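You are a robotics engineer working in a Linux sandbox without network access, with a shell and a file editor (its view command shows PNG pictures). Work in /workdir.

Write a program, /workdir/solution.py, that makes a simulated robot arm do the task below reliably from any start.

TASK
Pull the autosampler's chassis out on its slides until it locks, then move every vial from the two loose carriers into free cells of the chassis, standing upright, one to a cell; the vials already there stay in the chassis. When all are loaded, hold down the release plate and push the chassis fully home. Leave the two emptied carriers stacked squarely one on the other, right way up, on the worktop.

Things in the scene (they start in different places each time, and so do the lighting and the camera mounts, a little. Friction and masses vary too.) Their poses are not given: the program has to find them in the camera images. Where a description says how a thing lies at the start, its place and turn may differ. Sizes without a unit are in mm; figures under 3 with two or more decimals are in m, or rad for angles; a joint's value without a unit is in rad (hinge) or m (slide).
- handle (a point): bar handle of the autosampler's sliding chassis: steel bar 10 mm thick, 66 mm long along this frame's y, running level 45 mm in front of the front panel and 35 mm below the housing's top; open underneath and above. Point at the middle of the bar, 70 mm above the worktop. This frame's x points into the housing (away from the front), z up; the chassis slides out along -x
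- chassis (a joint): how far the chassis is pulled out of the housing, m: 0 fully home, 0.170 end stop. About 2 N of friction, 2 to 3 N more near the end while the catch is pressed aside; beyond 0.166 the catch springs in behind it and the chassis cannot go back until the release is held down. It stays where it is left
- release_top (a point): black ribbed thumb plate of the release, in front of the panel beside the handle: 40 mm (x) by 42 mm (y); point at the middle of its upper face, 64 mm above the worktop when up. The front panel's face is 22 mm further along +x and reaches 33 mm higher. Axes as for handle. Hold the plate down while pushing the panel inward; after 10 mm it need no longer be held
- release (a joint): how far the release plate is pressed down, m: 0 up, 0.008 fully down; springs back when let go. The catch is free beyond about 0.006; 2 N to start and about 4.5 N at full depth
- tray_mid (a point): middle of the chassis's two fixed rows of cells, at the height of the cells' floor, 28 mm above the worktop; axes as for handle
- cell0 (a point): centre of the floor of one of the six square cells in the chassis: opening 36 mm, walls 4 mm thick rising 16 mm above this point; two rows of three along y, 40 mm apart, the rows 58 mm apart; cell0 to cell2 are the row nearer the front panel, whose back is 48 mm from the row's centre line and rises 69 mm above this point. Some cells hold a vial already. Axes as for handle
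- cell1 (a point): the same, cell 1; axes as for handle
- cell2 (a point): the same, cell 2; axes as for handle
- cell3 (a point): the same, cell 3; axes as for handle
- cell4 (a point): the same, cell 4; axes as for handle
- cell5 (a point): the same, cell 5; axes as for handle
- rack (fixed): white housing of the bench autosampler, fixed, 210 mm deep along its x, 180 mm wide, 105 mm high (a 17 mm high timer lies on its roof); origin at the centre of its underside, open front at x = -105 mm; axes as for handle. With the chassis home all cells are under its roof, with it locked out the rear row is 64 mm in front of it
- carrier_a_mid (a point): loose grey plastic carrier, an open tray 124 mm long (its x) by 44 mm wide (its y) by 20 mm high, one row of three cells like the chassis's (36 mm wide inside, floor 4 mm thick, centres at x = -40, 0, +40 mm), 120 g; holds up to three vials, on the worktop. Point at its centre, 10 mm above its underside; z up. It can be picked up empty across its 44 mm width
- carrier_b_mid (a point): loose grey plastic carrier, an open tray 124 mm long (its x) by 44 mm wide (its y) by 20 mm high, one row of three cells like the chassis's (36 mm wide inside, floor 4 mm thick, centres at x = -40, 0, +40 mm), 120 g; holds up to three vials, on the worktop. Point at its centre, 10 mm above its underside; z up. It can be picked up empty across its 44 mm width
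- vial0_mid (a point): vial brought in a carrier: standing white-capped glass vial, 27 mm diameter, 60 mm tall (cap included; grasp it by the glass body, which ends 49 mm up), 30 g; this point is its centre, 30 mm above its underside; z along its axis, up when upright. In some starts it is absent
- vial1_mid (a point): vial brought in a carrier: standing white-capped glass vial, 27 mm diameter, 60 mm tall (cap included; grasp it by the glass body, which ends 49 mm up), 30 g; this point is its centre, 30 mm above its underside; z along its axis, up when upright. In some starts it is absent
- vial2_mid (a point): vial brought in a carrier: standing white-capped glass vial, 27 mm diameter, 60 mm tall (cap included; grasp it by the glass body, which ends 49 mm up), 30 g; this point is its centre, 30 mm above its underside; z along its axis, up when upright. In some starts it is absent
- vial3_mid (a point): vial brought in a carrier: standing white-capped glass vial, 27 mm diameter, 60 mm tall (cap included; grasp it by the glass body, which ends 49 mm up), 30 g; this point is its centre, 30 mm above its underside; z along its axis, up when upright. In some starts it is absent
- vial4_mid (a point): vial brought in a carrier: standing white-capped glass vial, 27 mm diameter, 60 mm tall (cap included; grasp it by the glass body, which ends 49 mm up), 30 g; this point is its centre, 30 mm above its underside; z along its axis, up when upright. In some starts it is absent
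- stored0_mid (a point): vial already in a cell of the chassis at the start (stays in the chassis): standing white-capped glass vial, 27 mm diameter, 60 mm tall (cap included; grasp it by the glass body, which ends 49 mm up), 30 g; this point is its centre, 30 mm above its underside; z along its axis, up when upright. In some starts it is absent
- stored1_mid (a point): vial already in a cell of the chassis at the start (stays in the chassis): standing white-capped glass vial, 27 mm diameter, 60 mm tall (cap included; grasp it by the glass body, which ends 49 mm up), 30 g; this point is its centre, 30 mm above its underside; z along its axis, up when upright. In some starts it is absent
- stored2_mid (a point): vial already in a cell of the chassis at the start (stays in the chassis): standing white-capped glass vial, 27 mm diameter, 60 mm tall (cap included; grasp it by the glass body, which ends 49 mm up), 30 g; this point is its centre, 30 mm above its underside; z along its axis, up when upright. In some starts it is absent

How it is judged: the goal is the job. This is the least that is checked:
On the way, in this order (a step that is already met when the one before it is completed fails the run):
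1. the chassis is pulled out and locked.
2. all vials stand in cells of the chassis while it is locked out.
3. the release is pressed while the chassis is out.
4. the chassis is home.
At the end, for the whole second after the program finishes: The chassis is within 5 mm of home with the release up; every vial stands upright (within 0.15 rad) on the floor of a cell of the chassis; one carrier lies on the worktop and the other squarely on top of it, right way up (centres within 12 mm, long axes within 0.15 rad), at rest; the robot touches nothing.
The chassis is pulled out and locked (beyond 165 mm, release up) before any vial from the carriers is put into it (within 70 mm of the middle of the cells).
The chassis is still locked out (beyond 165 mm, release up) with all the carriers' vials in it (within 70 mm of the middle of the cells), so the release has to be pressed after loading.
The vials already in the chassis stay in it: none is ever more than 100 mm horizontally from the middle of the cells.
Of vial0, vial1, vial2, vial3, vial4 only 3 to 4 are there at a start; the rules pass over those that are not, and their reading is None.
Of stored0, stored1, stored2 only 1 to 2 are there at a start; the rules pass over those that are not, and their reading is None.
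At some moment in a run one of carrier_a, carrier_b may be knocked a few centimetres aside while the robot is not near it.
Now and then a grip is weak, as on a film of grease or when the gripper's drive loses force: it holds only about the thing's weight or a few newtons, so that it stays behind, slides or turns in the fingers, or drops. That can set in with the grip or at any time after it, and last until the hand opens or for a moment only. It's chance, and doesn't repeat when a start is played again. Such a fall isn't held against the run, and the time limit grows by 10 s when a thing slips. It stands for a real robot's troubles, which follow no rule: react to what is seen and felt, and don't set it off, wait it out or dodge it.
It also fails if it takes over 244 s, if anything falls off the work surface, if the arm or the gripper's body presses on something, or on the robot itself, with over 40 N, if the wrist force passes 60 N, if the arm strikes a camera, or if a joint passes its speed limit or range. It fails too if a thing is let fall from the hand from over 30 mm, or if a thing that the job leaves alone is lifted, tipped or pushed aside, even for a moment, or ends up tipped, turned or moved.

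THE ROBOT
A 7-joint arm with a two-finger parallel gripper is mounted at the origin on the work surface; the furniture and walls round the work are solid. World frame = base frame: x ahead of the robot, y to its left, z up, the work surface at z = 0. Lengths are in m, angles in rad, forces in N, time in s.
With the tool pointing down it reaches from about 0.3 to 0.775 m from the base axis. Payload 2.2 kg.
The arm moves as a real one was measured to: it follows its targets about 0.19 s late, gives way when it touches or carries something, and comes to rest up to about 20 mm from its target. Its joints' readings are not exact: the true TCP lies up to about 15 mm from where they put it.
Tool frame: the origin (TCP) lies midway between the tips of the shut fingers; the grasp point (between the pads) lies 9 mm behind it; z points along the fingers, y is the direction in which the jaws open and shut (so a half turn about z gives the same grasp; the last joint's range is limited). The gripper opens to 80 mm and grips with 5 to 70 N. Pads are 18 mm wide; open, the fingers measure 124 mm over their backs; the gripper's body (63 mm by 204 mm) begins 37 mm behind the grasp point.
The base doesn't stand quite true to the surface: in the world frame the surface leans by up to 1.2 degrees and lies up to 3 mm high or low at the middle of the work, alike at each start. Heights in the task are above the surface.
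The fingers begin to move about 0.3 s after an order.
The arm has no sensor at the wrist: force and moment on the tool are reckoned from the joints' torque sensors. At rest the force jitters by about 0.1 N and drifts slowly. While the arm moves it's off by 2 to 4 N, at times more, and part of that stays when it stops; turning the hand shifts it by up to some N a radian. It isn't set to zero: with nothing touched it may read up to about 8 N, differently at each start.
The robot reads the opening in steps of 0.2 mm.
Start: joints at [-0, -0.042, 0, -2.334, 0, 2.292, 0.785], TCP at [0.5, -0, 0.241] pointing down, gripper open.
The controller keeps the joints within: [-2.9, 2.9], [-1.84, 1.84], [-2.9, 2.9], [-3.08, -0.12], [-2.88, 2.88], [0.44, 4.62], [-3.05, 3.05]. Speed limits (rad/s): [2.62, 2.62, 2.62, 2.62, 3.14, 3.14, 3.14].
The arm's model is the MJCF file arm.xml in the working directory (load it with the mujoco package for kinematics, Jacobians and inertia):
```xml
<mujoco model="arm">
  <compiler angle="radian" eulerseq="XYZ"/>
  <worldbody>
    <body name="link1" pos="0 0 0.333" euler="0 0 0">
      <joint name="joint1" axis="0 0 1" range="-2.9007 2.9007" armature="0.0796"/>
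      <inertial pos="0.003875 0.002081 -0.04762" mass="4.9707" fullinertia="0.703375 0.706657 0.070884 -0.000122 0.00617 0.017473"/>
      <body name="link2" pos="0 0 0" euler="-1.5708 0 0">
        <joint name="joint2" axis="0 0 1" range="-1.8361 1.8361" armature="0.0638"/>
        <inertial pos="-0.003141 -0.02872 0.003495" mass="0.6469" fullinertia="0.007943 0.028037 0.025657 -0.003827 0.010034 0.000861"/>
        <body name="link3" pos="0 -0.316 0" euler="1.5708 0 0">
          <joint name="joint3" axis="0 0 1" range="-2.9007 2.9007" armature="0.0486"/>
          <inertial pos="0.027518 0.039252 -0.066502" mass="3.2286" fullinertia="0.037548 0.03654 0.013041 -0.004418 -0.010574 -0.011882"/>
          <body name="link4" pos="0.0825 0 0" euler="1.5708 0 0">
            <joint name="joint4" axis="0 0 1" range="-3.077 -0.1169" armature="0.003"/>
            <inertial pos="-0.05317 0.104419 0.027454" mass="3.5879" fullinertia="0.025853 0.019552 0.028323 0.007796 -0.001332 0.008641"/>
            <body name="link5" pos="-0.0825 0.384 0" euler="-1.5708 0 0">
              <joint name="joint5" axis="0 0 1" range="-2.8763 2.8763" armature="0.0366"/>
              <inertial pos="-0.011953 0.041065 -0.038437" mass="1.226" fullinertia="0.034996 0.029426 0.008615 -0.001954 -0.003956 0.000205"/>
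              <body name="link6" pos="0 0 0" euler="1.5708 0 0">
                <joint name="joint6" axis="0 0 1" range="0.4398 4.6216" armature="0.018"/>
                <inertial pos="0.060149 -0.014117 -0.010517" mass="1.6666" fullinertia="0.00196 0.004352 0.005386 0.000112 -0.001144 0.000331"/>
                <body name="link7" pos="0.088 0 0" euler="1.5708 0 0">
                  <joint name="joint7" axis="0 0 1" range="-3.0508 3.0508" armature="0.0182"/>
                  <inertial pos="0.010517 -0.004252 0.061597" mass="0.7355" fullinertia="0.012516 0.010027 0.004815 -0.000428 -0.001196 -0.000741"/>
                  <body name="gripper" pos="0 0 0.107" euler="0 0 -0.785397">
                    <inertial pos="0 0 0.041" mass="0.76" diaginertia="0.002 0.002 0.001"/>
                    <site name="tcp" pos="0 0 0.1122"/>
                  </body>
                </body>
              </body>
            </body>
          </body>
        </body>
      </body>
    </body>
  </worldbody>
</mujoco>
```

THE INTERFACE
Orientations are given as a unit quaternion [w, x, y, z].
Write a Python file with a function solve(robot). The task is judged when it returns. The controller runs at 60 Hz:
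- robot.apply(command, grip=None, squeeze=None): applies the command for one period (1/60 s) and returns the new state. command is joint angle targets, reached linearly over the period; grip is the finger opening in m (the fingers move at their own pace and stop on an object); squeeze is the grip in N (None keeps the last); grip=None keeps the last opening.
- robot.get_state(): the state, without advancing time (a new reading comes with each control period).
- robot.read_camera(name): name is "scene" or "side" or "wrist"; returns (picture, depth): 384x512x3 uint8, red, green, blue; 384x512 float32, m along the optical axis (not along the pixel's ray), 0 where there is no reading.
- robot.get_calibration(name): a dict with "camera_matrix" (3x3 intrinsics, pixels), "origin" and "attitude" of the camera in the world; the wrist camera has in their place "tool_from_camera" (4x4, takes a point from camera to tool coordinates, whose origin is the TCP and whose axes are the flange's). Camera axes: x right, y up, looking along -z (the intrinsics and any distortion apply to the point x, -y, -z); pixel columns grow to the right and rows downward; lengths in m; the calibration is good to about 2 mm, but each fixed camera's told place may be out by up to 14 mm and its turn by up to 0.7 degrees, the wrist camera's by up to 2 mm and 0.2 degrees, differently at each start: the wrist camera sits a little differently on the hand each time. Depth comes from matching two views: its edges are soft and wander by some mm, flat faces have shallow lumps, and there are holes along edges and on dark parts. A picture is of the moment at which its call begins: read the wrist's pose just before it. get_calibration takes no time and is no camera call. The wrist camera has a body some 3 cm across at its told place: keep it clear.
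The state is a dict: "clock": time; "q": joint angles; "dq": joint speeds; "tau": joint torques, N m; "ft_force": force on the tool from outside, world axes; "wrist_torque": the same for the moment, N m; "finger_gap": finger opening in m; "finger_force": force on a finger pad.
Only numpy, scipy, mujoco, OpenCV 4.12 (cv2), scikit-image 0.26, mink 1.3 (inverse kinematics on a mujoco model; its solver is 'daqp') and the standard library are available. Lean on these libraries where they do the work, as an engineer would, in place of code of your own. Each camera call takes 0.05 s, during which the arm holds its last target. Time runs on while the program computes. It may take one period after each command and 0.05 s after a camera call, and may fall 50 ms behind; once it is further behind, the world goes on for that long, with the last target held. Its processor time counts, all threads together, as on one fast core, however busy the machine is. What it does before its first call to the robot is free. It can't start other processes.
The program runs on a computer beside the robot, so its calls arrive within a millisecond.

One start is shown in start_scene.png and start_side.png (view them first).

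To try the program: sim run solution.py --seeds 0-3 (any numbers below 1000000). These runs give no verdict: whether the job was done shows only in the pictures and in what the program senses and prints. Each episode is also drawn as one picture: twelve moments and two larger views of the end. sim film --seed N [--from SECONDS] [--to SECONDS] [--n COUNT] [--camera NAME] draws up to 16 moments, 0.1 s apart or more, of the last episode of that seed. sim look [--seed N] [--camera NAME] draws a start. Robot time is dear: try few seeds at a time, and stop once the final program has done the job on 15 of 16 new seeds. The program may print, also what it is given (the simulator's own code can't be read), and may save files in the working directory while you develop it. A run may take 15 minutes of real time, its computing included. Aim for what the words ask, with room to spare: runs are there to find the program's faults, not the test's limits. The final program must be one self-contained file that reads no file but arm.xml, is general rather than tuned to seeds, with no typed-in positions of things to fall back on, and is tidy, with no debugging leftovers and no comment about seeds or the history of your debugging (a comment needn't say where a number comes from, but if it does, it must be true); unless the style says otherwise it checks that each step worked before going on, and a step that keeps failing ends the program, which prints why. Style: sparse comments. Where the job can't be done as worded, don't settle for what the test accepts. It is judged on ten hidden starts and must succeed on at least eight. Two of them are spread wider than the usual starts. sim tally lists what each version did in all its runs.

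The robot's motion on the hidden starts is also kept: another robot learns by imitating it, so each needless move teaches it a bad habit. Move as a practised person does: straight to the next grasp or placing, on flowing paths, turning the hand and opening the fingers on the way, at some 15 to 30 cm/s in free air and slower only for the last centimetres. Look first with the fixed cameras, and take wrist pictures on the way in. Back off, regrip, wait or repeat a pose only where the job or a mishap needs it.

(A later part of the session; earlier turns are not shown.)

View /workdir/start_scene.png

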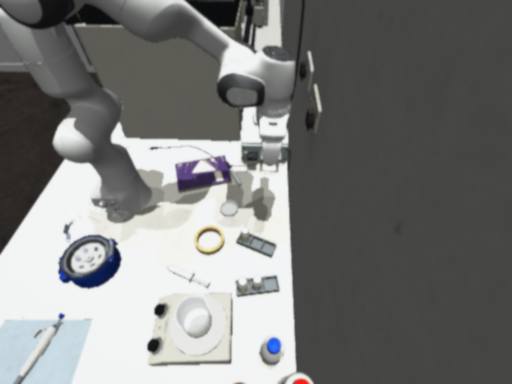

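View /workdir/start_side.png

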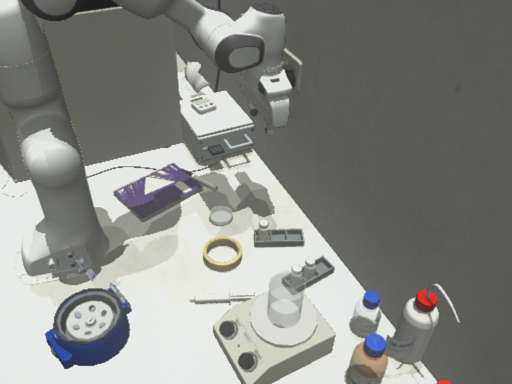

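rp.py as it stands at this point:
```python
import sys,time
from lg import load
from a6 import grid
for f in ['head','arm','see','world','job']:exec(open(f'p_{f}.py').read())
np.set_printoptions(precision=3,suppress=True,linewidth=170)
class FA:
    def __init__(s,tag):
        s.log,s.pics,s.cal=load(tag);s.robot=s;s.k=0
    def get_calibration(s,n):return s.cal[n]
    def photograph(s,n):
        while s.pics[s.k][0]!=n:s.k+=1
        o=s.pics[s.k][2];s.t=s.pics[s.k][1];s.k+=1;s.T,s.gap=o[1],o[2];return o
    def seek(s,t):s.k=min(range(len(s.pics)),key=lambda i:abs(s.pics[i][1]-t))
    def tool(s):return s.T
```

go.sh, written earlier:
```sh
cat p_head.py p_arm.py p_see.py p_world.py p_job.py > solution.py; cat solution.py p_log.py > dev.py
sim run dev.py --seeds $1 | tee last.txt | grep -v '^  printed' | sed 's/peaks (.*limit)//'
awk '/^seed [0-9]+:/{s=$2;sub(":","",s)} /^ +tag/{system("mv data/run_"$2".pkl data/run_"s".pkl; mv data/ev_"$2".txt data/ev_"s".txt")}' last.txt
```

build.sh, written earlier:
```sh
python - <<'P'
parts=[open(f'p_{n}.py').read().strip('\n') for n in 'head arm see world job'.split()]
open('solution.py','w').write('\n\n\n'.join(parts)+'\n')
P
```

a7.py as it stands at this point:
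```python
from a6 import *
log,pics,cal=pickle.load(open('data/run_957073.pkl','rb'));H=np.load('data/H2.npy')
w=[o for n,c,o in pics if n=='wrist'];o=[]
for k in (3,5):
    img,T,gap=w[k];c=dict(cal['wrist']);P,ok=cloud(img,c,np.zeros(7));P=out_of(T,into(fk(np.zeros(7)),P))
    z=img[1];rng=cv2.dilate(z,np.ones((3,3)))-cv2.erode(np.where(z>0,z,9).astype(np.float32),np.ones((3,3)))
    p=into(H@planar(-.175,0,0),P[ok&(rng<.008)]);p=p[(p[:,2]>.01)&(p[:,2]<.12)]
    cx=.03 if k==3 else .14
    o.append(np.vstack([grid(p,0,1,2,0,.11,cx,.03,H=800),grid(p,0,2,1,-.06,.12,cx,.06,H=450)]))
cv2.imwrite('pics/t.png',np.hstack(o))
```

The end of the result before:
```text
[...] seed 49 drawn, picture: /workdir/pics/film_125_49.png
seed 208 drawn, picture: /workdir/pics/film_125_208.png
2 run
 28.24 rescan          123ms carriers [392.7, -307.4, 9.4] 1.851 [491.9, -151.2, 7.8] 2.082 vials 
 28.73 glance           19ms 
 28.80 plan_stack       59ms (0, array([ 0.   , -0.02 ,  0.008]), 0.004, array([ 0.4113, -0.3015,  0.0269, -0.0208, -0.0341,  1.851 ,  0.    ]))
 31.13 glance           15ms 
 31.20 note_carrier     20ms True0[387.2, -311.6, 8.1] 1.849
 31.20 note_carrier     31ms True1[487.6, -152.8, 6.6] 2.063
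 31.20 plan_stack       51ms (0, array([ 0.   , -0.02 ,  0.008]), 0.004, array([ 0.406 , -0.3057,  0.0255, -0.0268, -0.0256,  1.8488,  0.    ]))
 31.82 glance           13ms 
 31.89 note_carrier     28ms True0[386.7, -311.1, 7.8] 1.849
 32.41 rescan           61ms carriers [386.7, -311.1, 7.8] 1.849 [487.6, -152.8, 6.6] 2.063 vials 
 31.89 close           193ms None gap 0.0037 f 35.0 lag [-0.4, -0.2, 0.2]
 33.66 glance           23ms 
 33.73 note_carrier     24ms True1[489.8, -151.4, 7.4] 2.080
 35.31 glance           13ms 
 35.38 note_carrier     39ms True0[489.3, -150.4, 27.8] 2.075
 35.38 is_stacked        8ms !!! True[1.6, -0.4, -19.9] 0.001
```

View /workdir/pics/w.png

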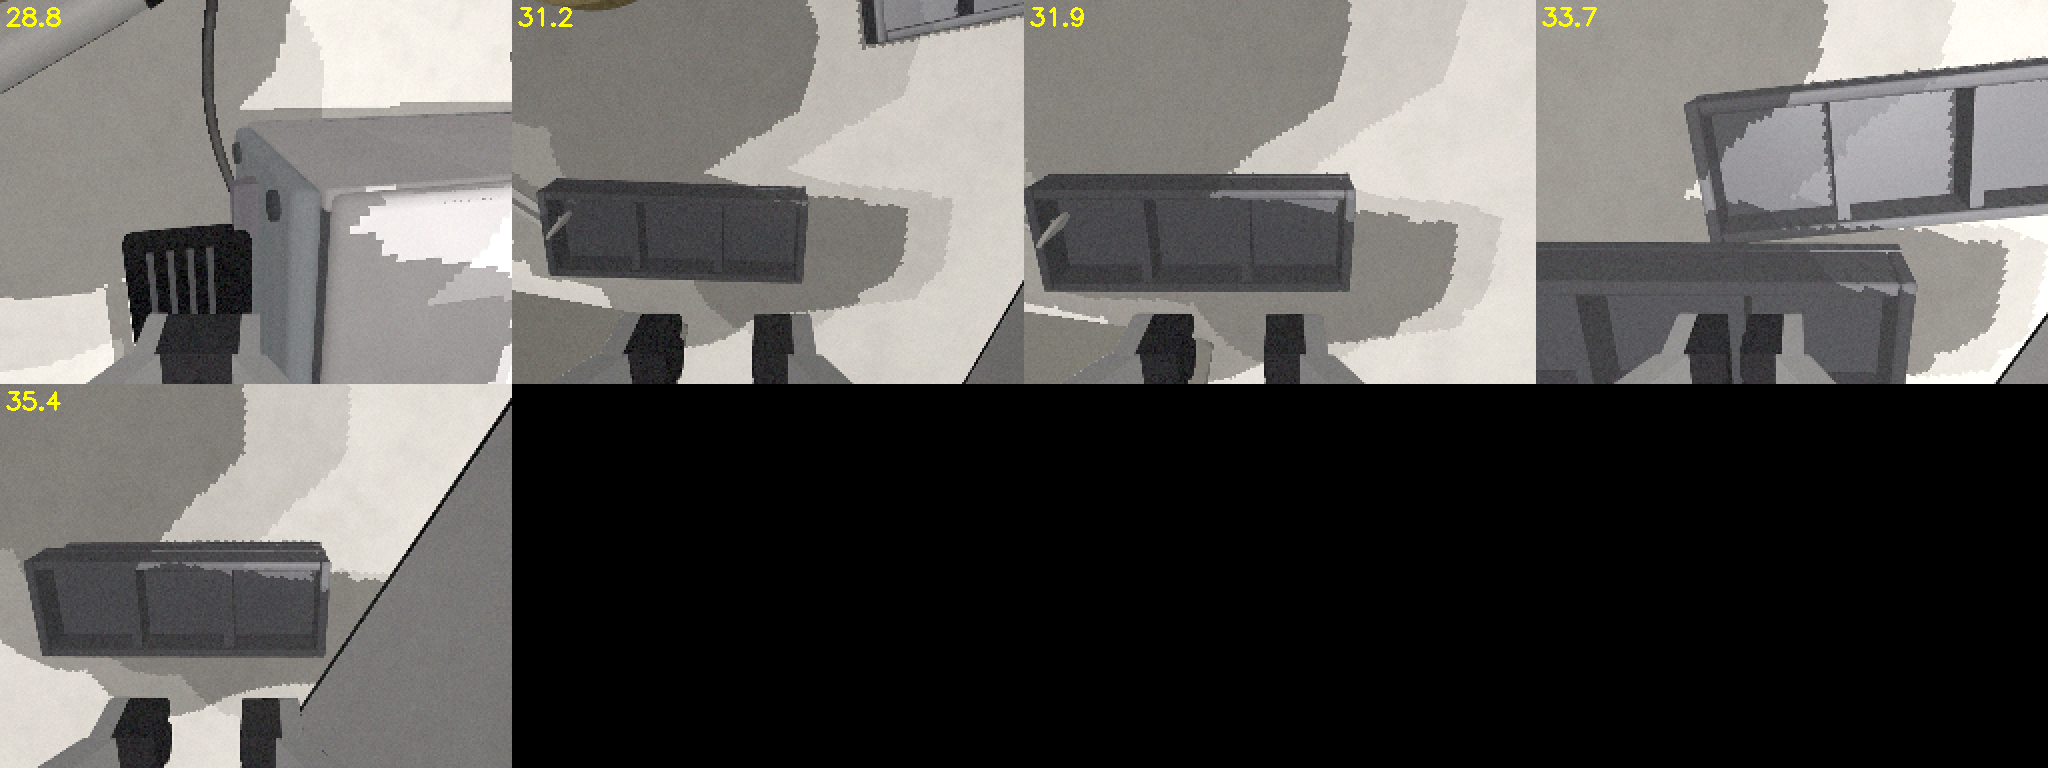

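```bash
cd /workdir && cat dev.py > x.py && cat >> x.py <<'E'

_gc=Job.grip_carrier
def _g(self):
    self.bench.seen_close=[False,False];_gc(self)
Job.grip_carrier=_g
E
sim run x.py --seeds 42 | tee last.txt; T=$(awk '/ tag /{print $2}' last.txt); awk '$1>27' data/ev_$T.txt | cut -c1-150; mv data/run_$T.pkl data/run_42.pkl; python lg.py 42 27 40
```

View /workdir/pics/p.png

```text
seed 42: ran (37.74 s, 1.06 s of it while the program computed)
  peaks (forces smoothed over 0.04 s; joint_speed as a share of its limit): {'wrist_N': 12.85, 'joint_speed': 0.63}
  printed:
    tag 501244
     36.36 is_stacked        8ms !!! True[5.2, 3.0, -19.8] -0.003
    Done: the vials are loaded, the chassis is home and the carriers are stacked.
seed 42 drawn, picture: /workdir/pics/film_126_42.png
1 run
 28.26 rescan          117ms carriers [476.8, -145.1, 7.4] 1.928 [457.7, -302.2, 7.3] 1.939 vials 
 28.77 glance           27ms 
 28.84 plan_stack       40ms (0, array([ 0.   , -0.02 ,  0.005]), 0.044, array([ 0.4951, -0.1377,  0.0218, -0.0239, -0.0272,  3.4993,  0.2421]))
 31.01 glance           18ms 
 31.07 note_carrier     35ms False1[457.7, -302.2, 7.3] 1.939
 31.07 note_carrier     47ms True1[514.9, -345.7, 10.0] 1.936
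 31.98 glance           12ms 
 32.04 note_carrier     24ms True0[476.2, -147.4, 6.3] 1.922
 32.04 note_carrier      8ms False1[514.9, -345.7, 10.0] 1.936
 32.04 note_carrier     24ms False1[514.9, -345.7, 10.0] 1.936
 32.04 plan_stack       28ms (0, array([ 0.   , -0.02 ,  0.005]), 0.044, array([ 0.4946, -0.1401,  0.0206, -0.0264, -0.0268,  3.4933,  0.229 ]))
 32.67 glance           15ms 
 32.74 note_carrier     24ms True0[477.1, -146.1, 7.0] 1.931
 33.27 rescan           95ms carriers [477.1, -146.1, 7.0] 1.931 [514.9, -345.7, 10.0] 1.936 vials 
 32.74 close           223ms None gap 0.0438 f 35.0 lag [0.1, 0.5, 0.3]
 34.54 glance           24ms 
 34.61 note_carrier     20ms True1[515.7, -345.4, 10.1] 1.937
 36.29 glance           10ms 
 36.36 note_carrier     28ms True0[516.8, -347.6, 28.4] 1.942
 36.36 is_stacked        8ms !!! True[5.2, 3.0, -19.8] -0.003
```

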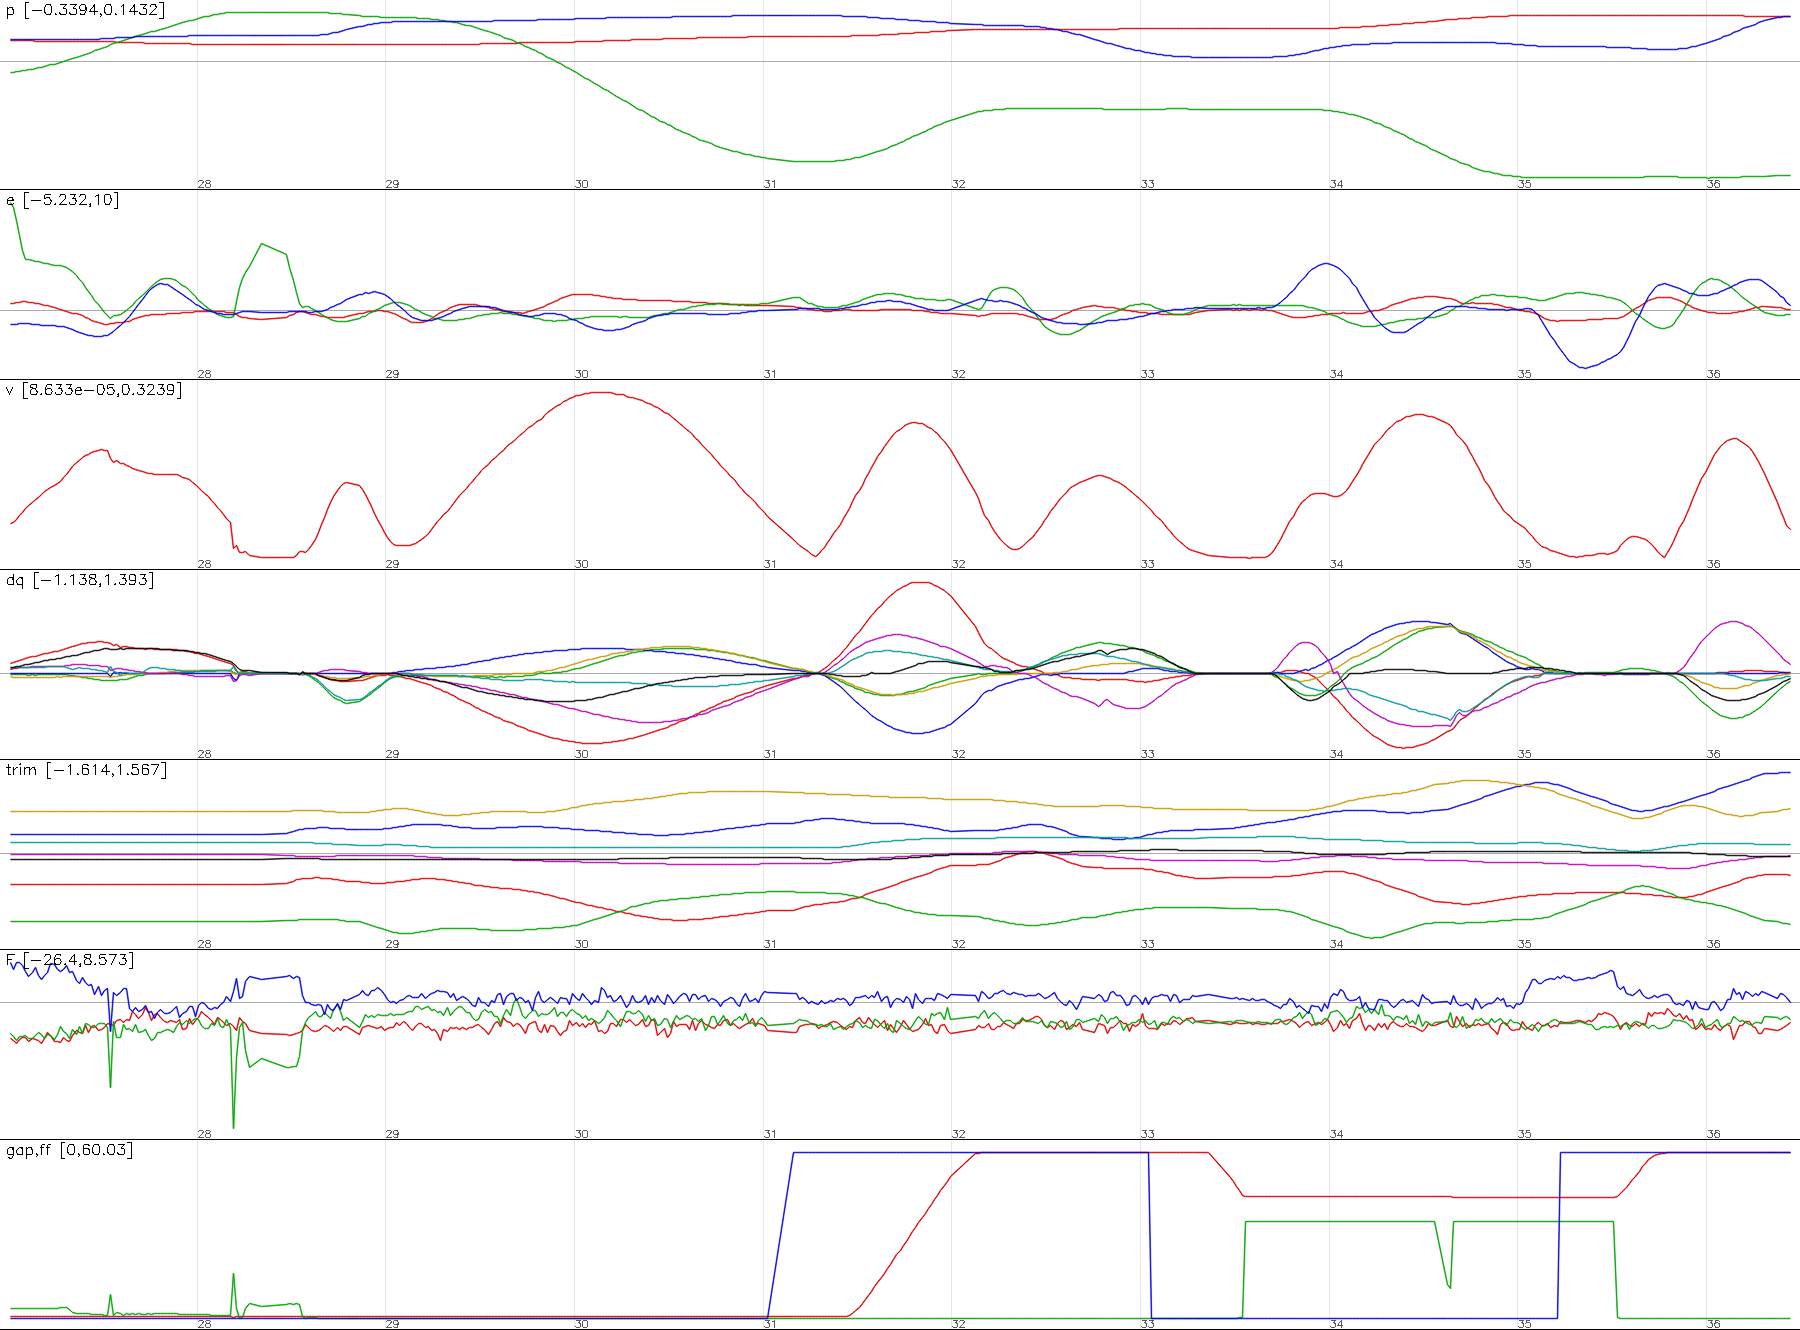

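```bash
cd /workdir && bash build.sh; awk 'length>120' solution.py; md5sum solution.py; sim run solution.py --seeds 300-307 | sed 's/peaks (.*limit)//' | grep -v '^  printed'
```

```text
a07811995ff08f22b619d18270939d9d  solution.py
seed 300: ran (46.34 s, 1.26 s of it while the program computed)
  : {'wrist_N': 13.48, 'joint_speed': 0.7}
    Done: the vials are loaded, the chassis is home and the carriers are stacked.
seed 301: ran (36.98 s, 0.87 s of it while the program computed)
  : {'wrist_N': 13.57, 'joint_speed': 0.63}
    Done: the vials are loaded, the chassis is home and the carriers are stacked.
seed 302: ran (42.23 s, 0.9 s of it while the program computed)
  : {'wrist_N': 13.13, 'joint_speed': 0.62}
    Done: the vials are loaded, the chassis is home and the carriers are stacked.
seed 303: ran (37.25 s, 1.05 s of it while the program computed)
  : {'wrist_N': 12.74, 'joint_speed': 0.63}
    Done: the vials are loaded, the chassis is home and the carriers are stacked.
seed 304: ran (38.21 s, 0.74 s of it while the program computed)
  : {'wrist_N': 11.91, 'joint_speed': 0.61}
    Done: the vials are loaded, the chassis is home and the carriers are stacked.
seed 305: ran (38.03 s, 0.76 s of it while the program computed)
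  : {'wrist_N': 12.39, 'joint_speed': 0.62}
    Done: the vials are loaded, the chassis is home and the carriers are stacked.
seed 306: ran (44.15 s, 0.87 s of it while the program computed)
  : {'wrist_N': 13.18, 'joint_speed': 0.66}
    Done: the vials are loaded, the chassis is home and the carriers are stacked.
seed 307: ran (53.16 s, 1.02 s of it while the program computed)
  : {'wrist_N': 13.55, 'joint_speed': 0.62}
    38.5 s, trying to stack the carriers: the carriers do not lie squarely one on the other
    45.5 s, trying to stack the carriers: the carriers do not lie squarely one on the other
    46.4 s, trying to stack the carriers: there is no room to grip a carrier
    46.9 s, trying to stack the carriers: there is no room to grip a carrier
    51.0 s, trying to stack the carriers: the carriers do not lie squarely one on the other
    Stopped: could not stack the carriers in 5 tries
seed 300 drawn, picture: /workdir/pics/film_134_300.png
seed 301 drawn, picture: /workdir/pics/film_134_301.png
seed 302 drawn, picture: /workdir/pics/film_134_302.png
seed 303 drawn, picture: /workdir/pics/film_134_303.png
seed 304 drawn, picture: /workdir/pics/film_134_304.png
seed 305 drawn, picture: /workdir/pics/film_134_305.png
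seed 306 drawn, picture: /workdir/pics/film_134_306.png
seed 307 drawn, picture: /workdir/pics/film_134_307.png
8 run
```

```bash
cd /workdir && sim film --seed 307 --from 34 --to 53 --n 16 --camera wrist;  sim film --seed 307 --from 35.5 --to 39 --n 16 --camera wrist
```

View /workdir/pics/film_134_307.png

```text
picture: /workdir/pics/part_7_307.png
picture: /workdir/pics/part_8_307.png
```

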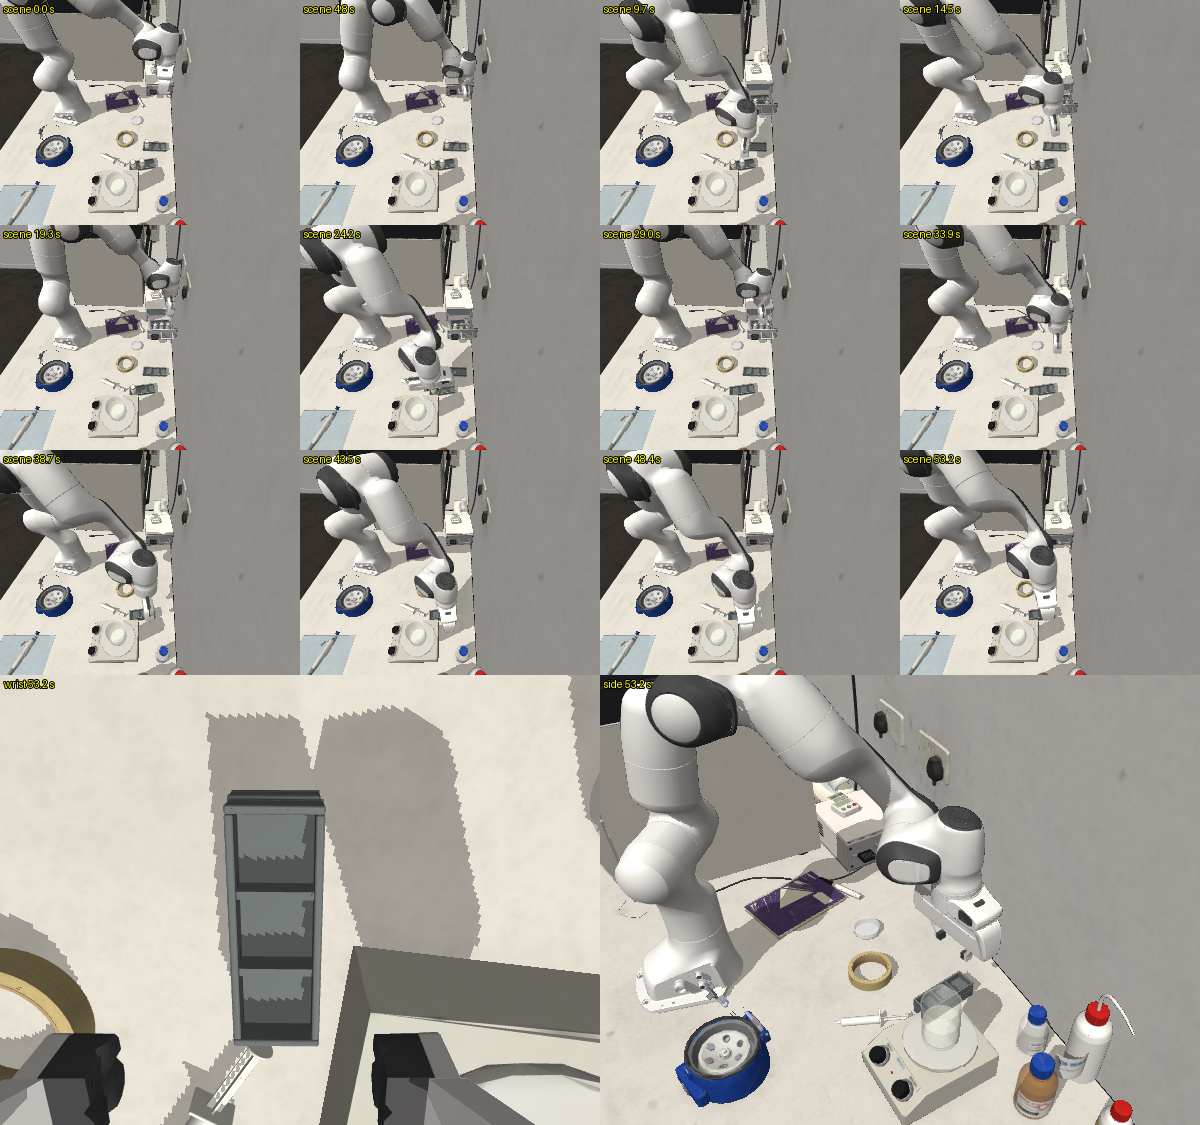

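View /workdir/pics/part_7_307.png

View /workdir/pics/part_8_307.png

```bash
cd /workdir && bash go.sh 307; grep 'note_carrier' data/ev_307.txt | head -3;  awk '$1>30' data/ev_307.txt | cut -c1-190; python lg.py 307 33 56
```

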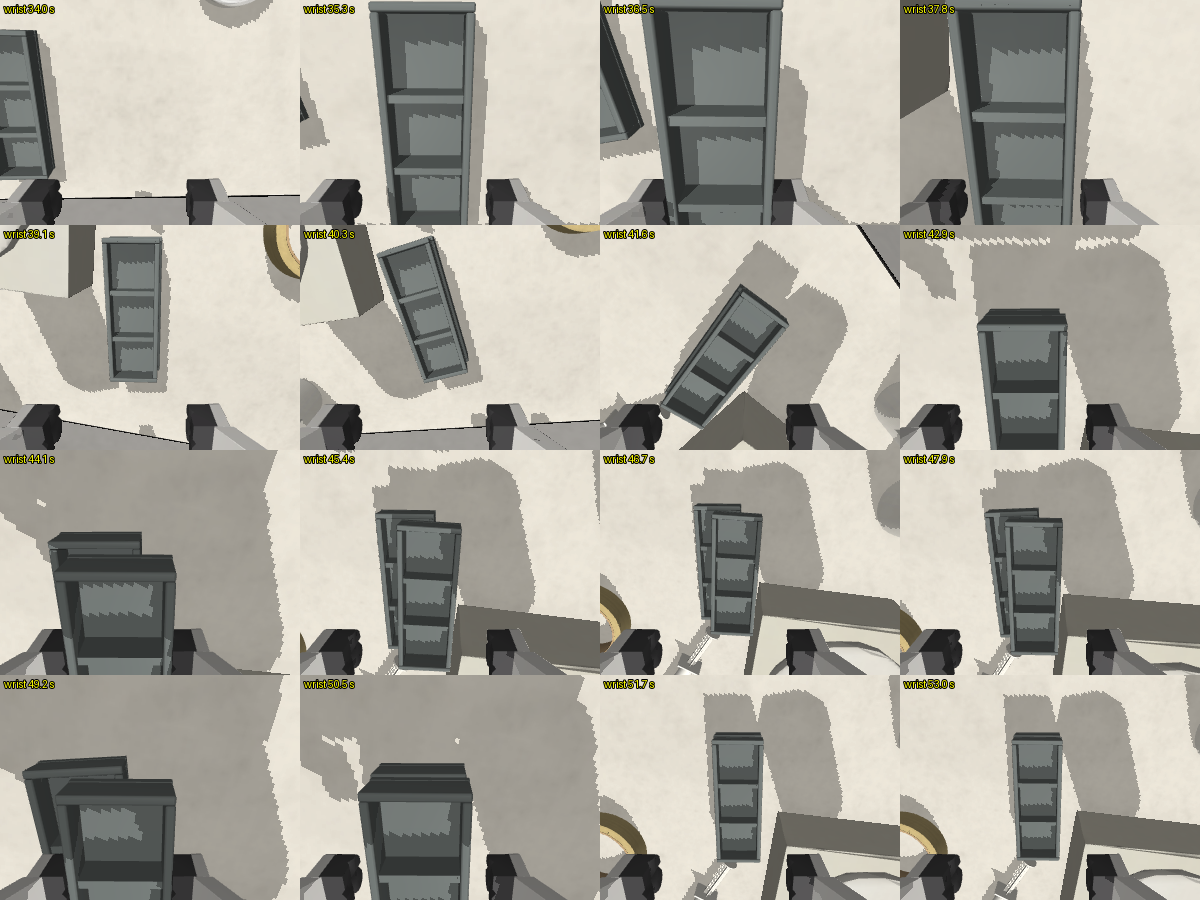

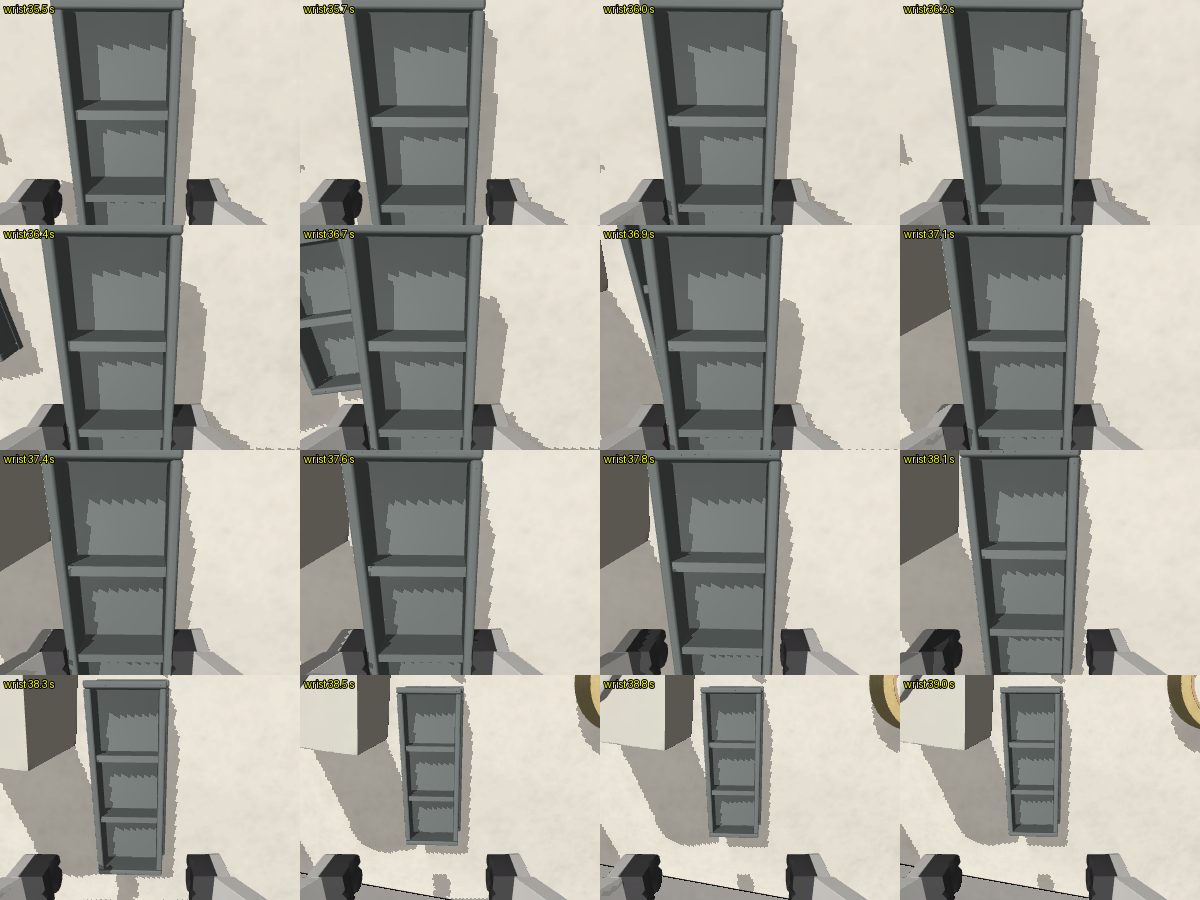

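```text
seed 307: ran (41.4 s, 0.9 s of it while the program computed)
  : {'wrist_N': 14.15, 'joint_speed': 0.62}
    tag 071239
    36.9 s, trying to stack the carriers: the other carrier does not show where it was expected
     40.02 is_stacked       16ms !!! True[3.6, 4.4, -19.9] 0.012
    Done: the vials are loaded, the chassis is home and the carriers are stacked.
seed 307 drawn, picture: /workdir/pics/film_135_307.png
1 run
  8.92 note_carrier     20ms True0[477.5, -216.0, 8.3] 1.601
 15.77 note_carrier     20ms True1[414.9, -319.3, 6.0] 1.784
 23.68 note_carrier     32ms True1[415.4, -318.5, 8.3] 1.794
 32.11 rescan           86ms carriers [477.5, -216.0, 8.3] 1.601 [415.4, -318.5, 8.3] 1.794 vials 
 32.54 glance           19ms 
 32.61 plan_stack       44ms (0, array([ 0.   , -0.02 ,  0.005]), 0.044, array([ 0.4971, -0.215 ,  0.0228, -0.0261, -0.0264,  3.1717,  0.    ]))
 34.44 glance           15ms 
 34.51 note_carrier     26ms True0[478.3, -217.9, 8.3] 1.611
 34.51 note_carrier     28ms True1[420.9, -321.4, 9.9] 1.788
 34.51 plan_stack       16ms (0, array([ 0.   , -0.02 ,  0.005]), 0.044, array([ 0.4979, -0.2167,  0.0228, -0.0269, -0.0269,  3.1822,  0.    ]))
 35.12 glance           14ms 
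 35.19 note_carrier     24ms True0[477.5, -217.6, 8.1] 1.608
 35.73 rescan           68ms carriers [477.5, -217.6, 8.1] 1.608 [420.9, -321.4, 9.9] 1.788 vials 
 35.19 close           188ms None gap 0.0438 f 35.0 lag [-0.2, -0.4, 0.4]
 36.79 glance           30ms 
 36.86 note_carrier     32ms False1[420.9, -321.4, 9.9] 1.788
 36.86 note_carrier     49ms False1[420.9, -321.4, 9.9] 1.788
 37.75 rescan           69ms carriers [477.5, -217.6, 8.1] 1.608 [420.9, -321.4, 9.9] 1.788 vials 
 36.86 recover         238ms 
 37.88 glance           33ms 
 37.95 note_carrier      4ms False1[420.9, -321.4, 9.9] 1.788
 37.95 note_carrier     24ms False1[420.9, -321.4, 9.9] 1.788
 39.95 glance           17ms 
 40.02 note_carrier     40ms True0[421.1, -323.6, 26.8] 1.779
 40.02 is_stacked       16ms !!! True[3.6, 4.4, -19.9] 0.012
```

View /workdir/pics/w.png

```bash
cd /workdir && cat > t63.py <<'E'
from rp import *
fa=FA(307);b=Bench(fa);ims=[]
L=planar(.4209,-.3214,1.788,.009)
for t in (32.6,34.5,35.2,36.86,37.95,40.02):
    fa.seek(t);v=b.glance((CARRIER_BLOCK.distance,np.linalg.inv(grip_frame((0,-.02,.014),np.pi*1.5))) if 36<t<39 else None)
    print(t,out_of(v.worktop,into(v.worktop,L[:3,3])*(1,1,0)),v.worktop[:3,2],bare_share(v.points,v.local(L)))
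    if t<34:continue
    p=into(v.local(L),v.points);im=np.full((800,700,3),255,np.uint8)
    cv2.rectangle(im,(350-66,400-186),(350+66,400+186),(0,0,0),1)
    for x,y,z in p[np.argsort(p[:,2])]:
        c=(0,200,255) if z<-.0012 else (200,200,200) if z<.0012 else (255,200,0) if z<.006 else (255,0,0) if z<.017 else (0,0,255) if z<.0225 else (0,200,0)
        cv2.circle(im,(int(350+x*3000),int(400-y*3000)),1,c,-1)
    cv2.putText(im,str(t),(5,25),0,.8,(0,0,0),2);ims.append(im)
ims.append(ims[0]*0)
cv2.imwrite('pics/t.png',np.vstack([np.hstack(ims[:3]),np.hstack(ims[3:])]))
E
python t63.py
```

View /workdir/pics/t.png

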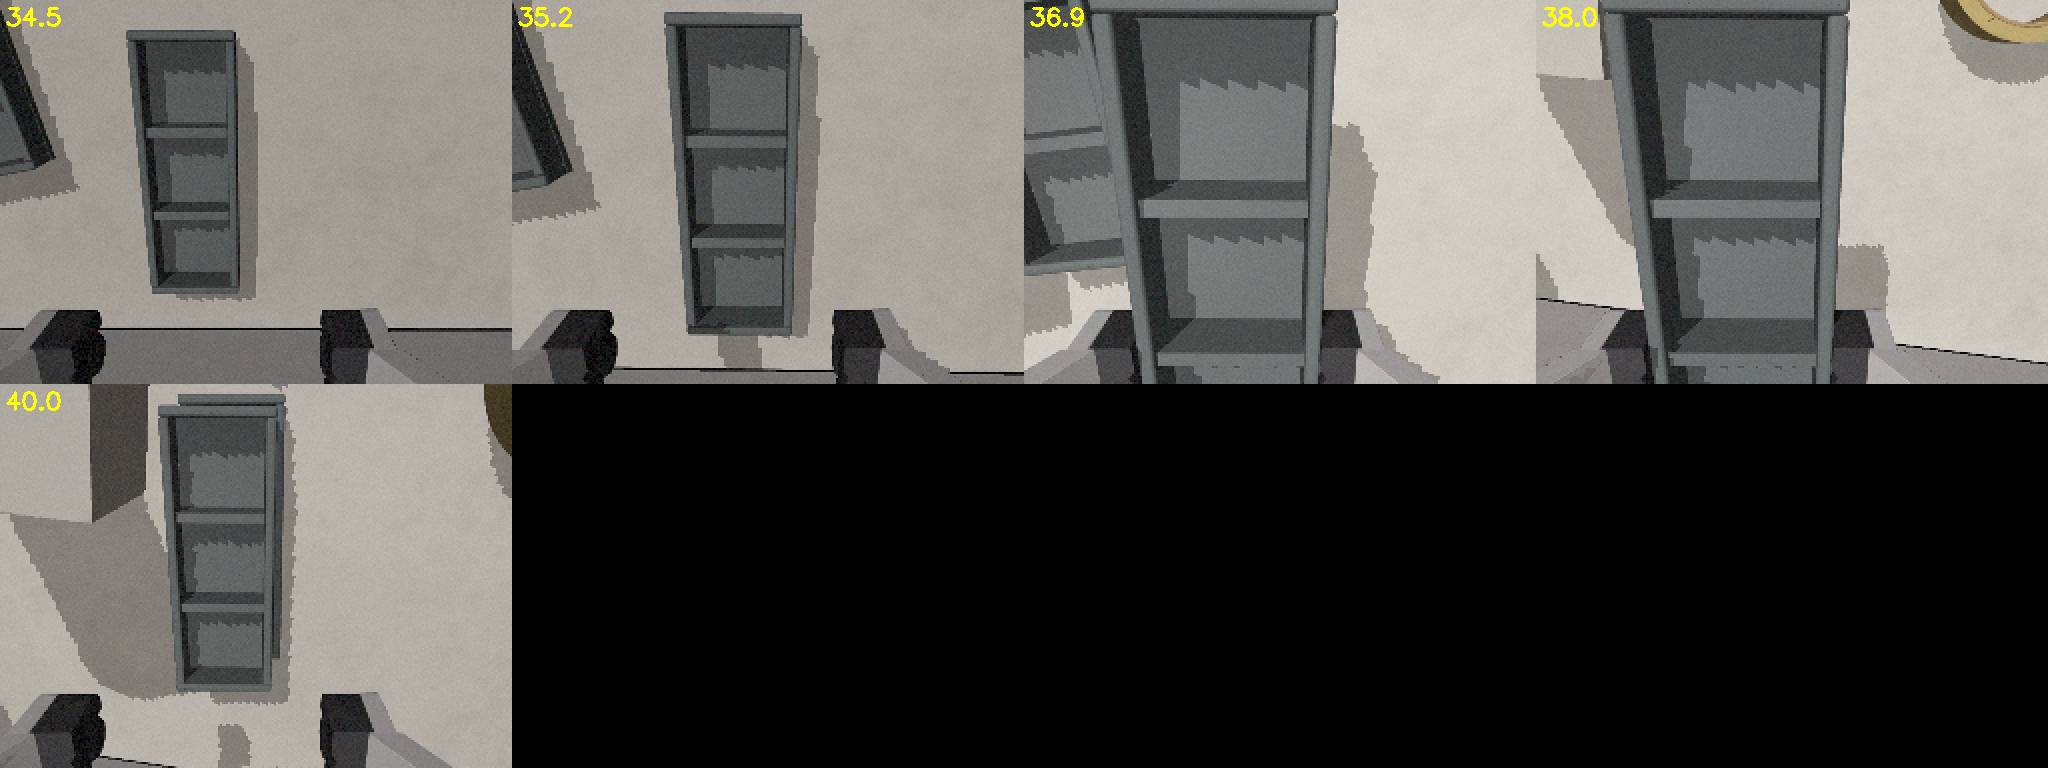

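```text
32.6 [ 0.421 -0.321  0.01 ] [-0.036  0.018  0.999] 0.0
34.5 [ 0.421 -0.321  0.01 ] [-0.027  0.027  0.999] 0.0
35.2 [ 0.421 -0.321  0.01 ] [-0.026  0.027  0.999] 0.0
36.86 [ 0.421 -0.321  0.012] [-0.028  0.05   0.998] 0.46762886597938147
37.95 [ 0.421 -0.321  0.008] [-0.023  0.029  0.999] 0.0
40.02 [ 0.421 -0.321  0.007] [-0.021  0.029  0.999] 0.0
```

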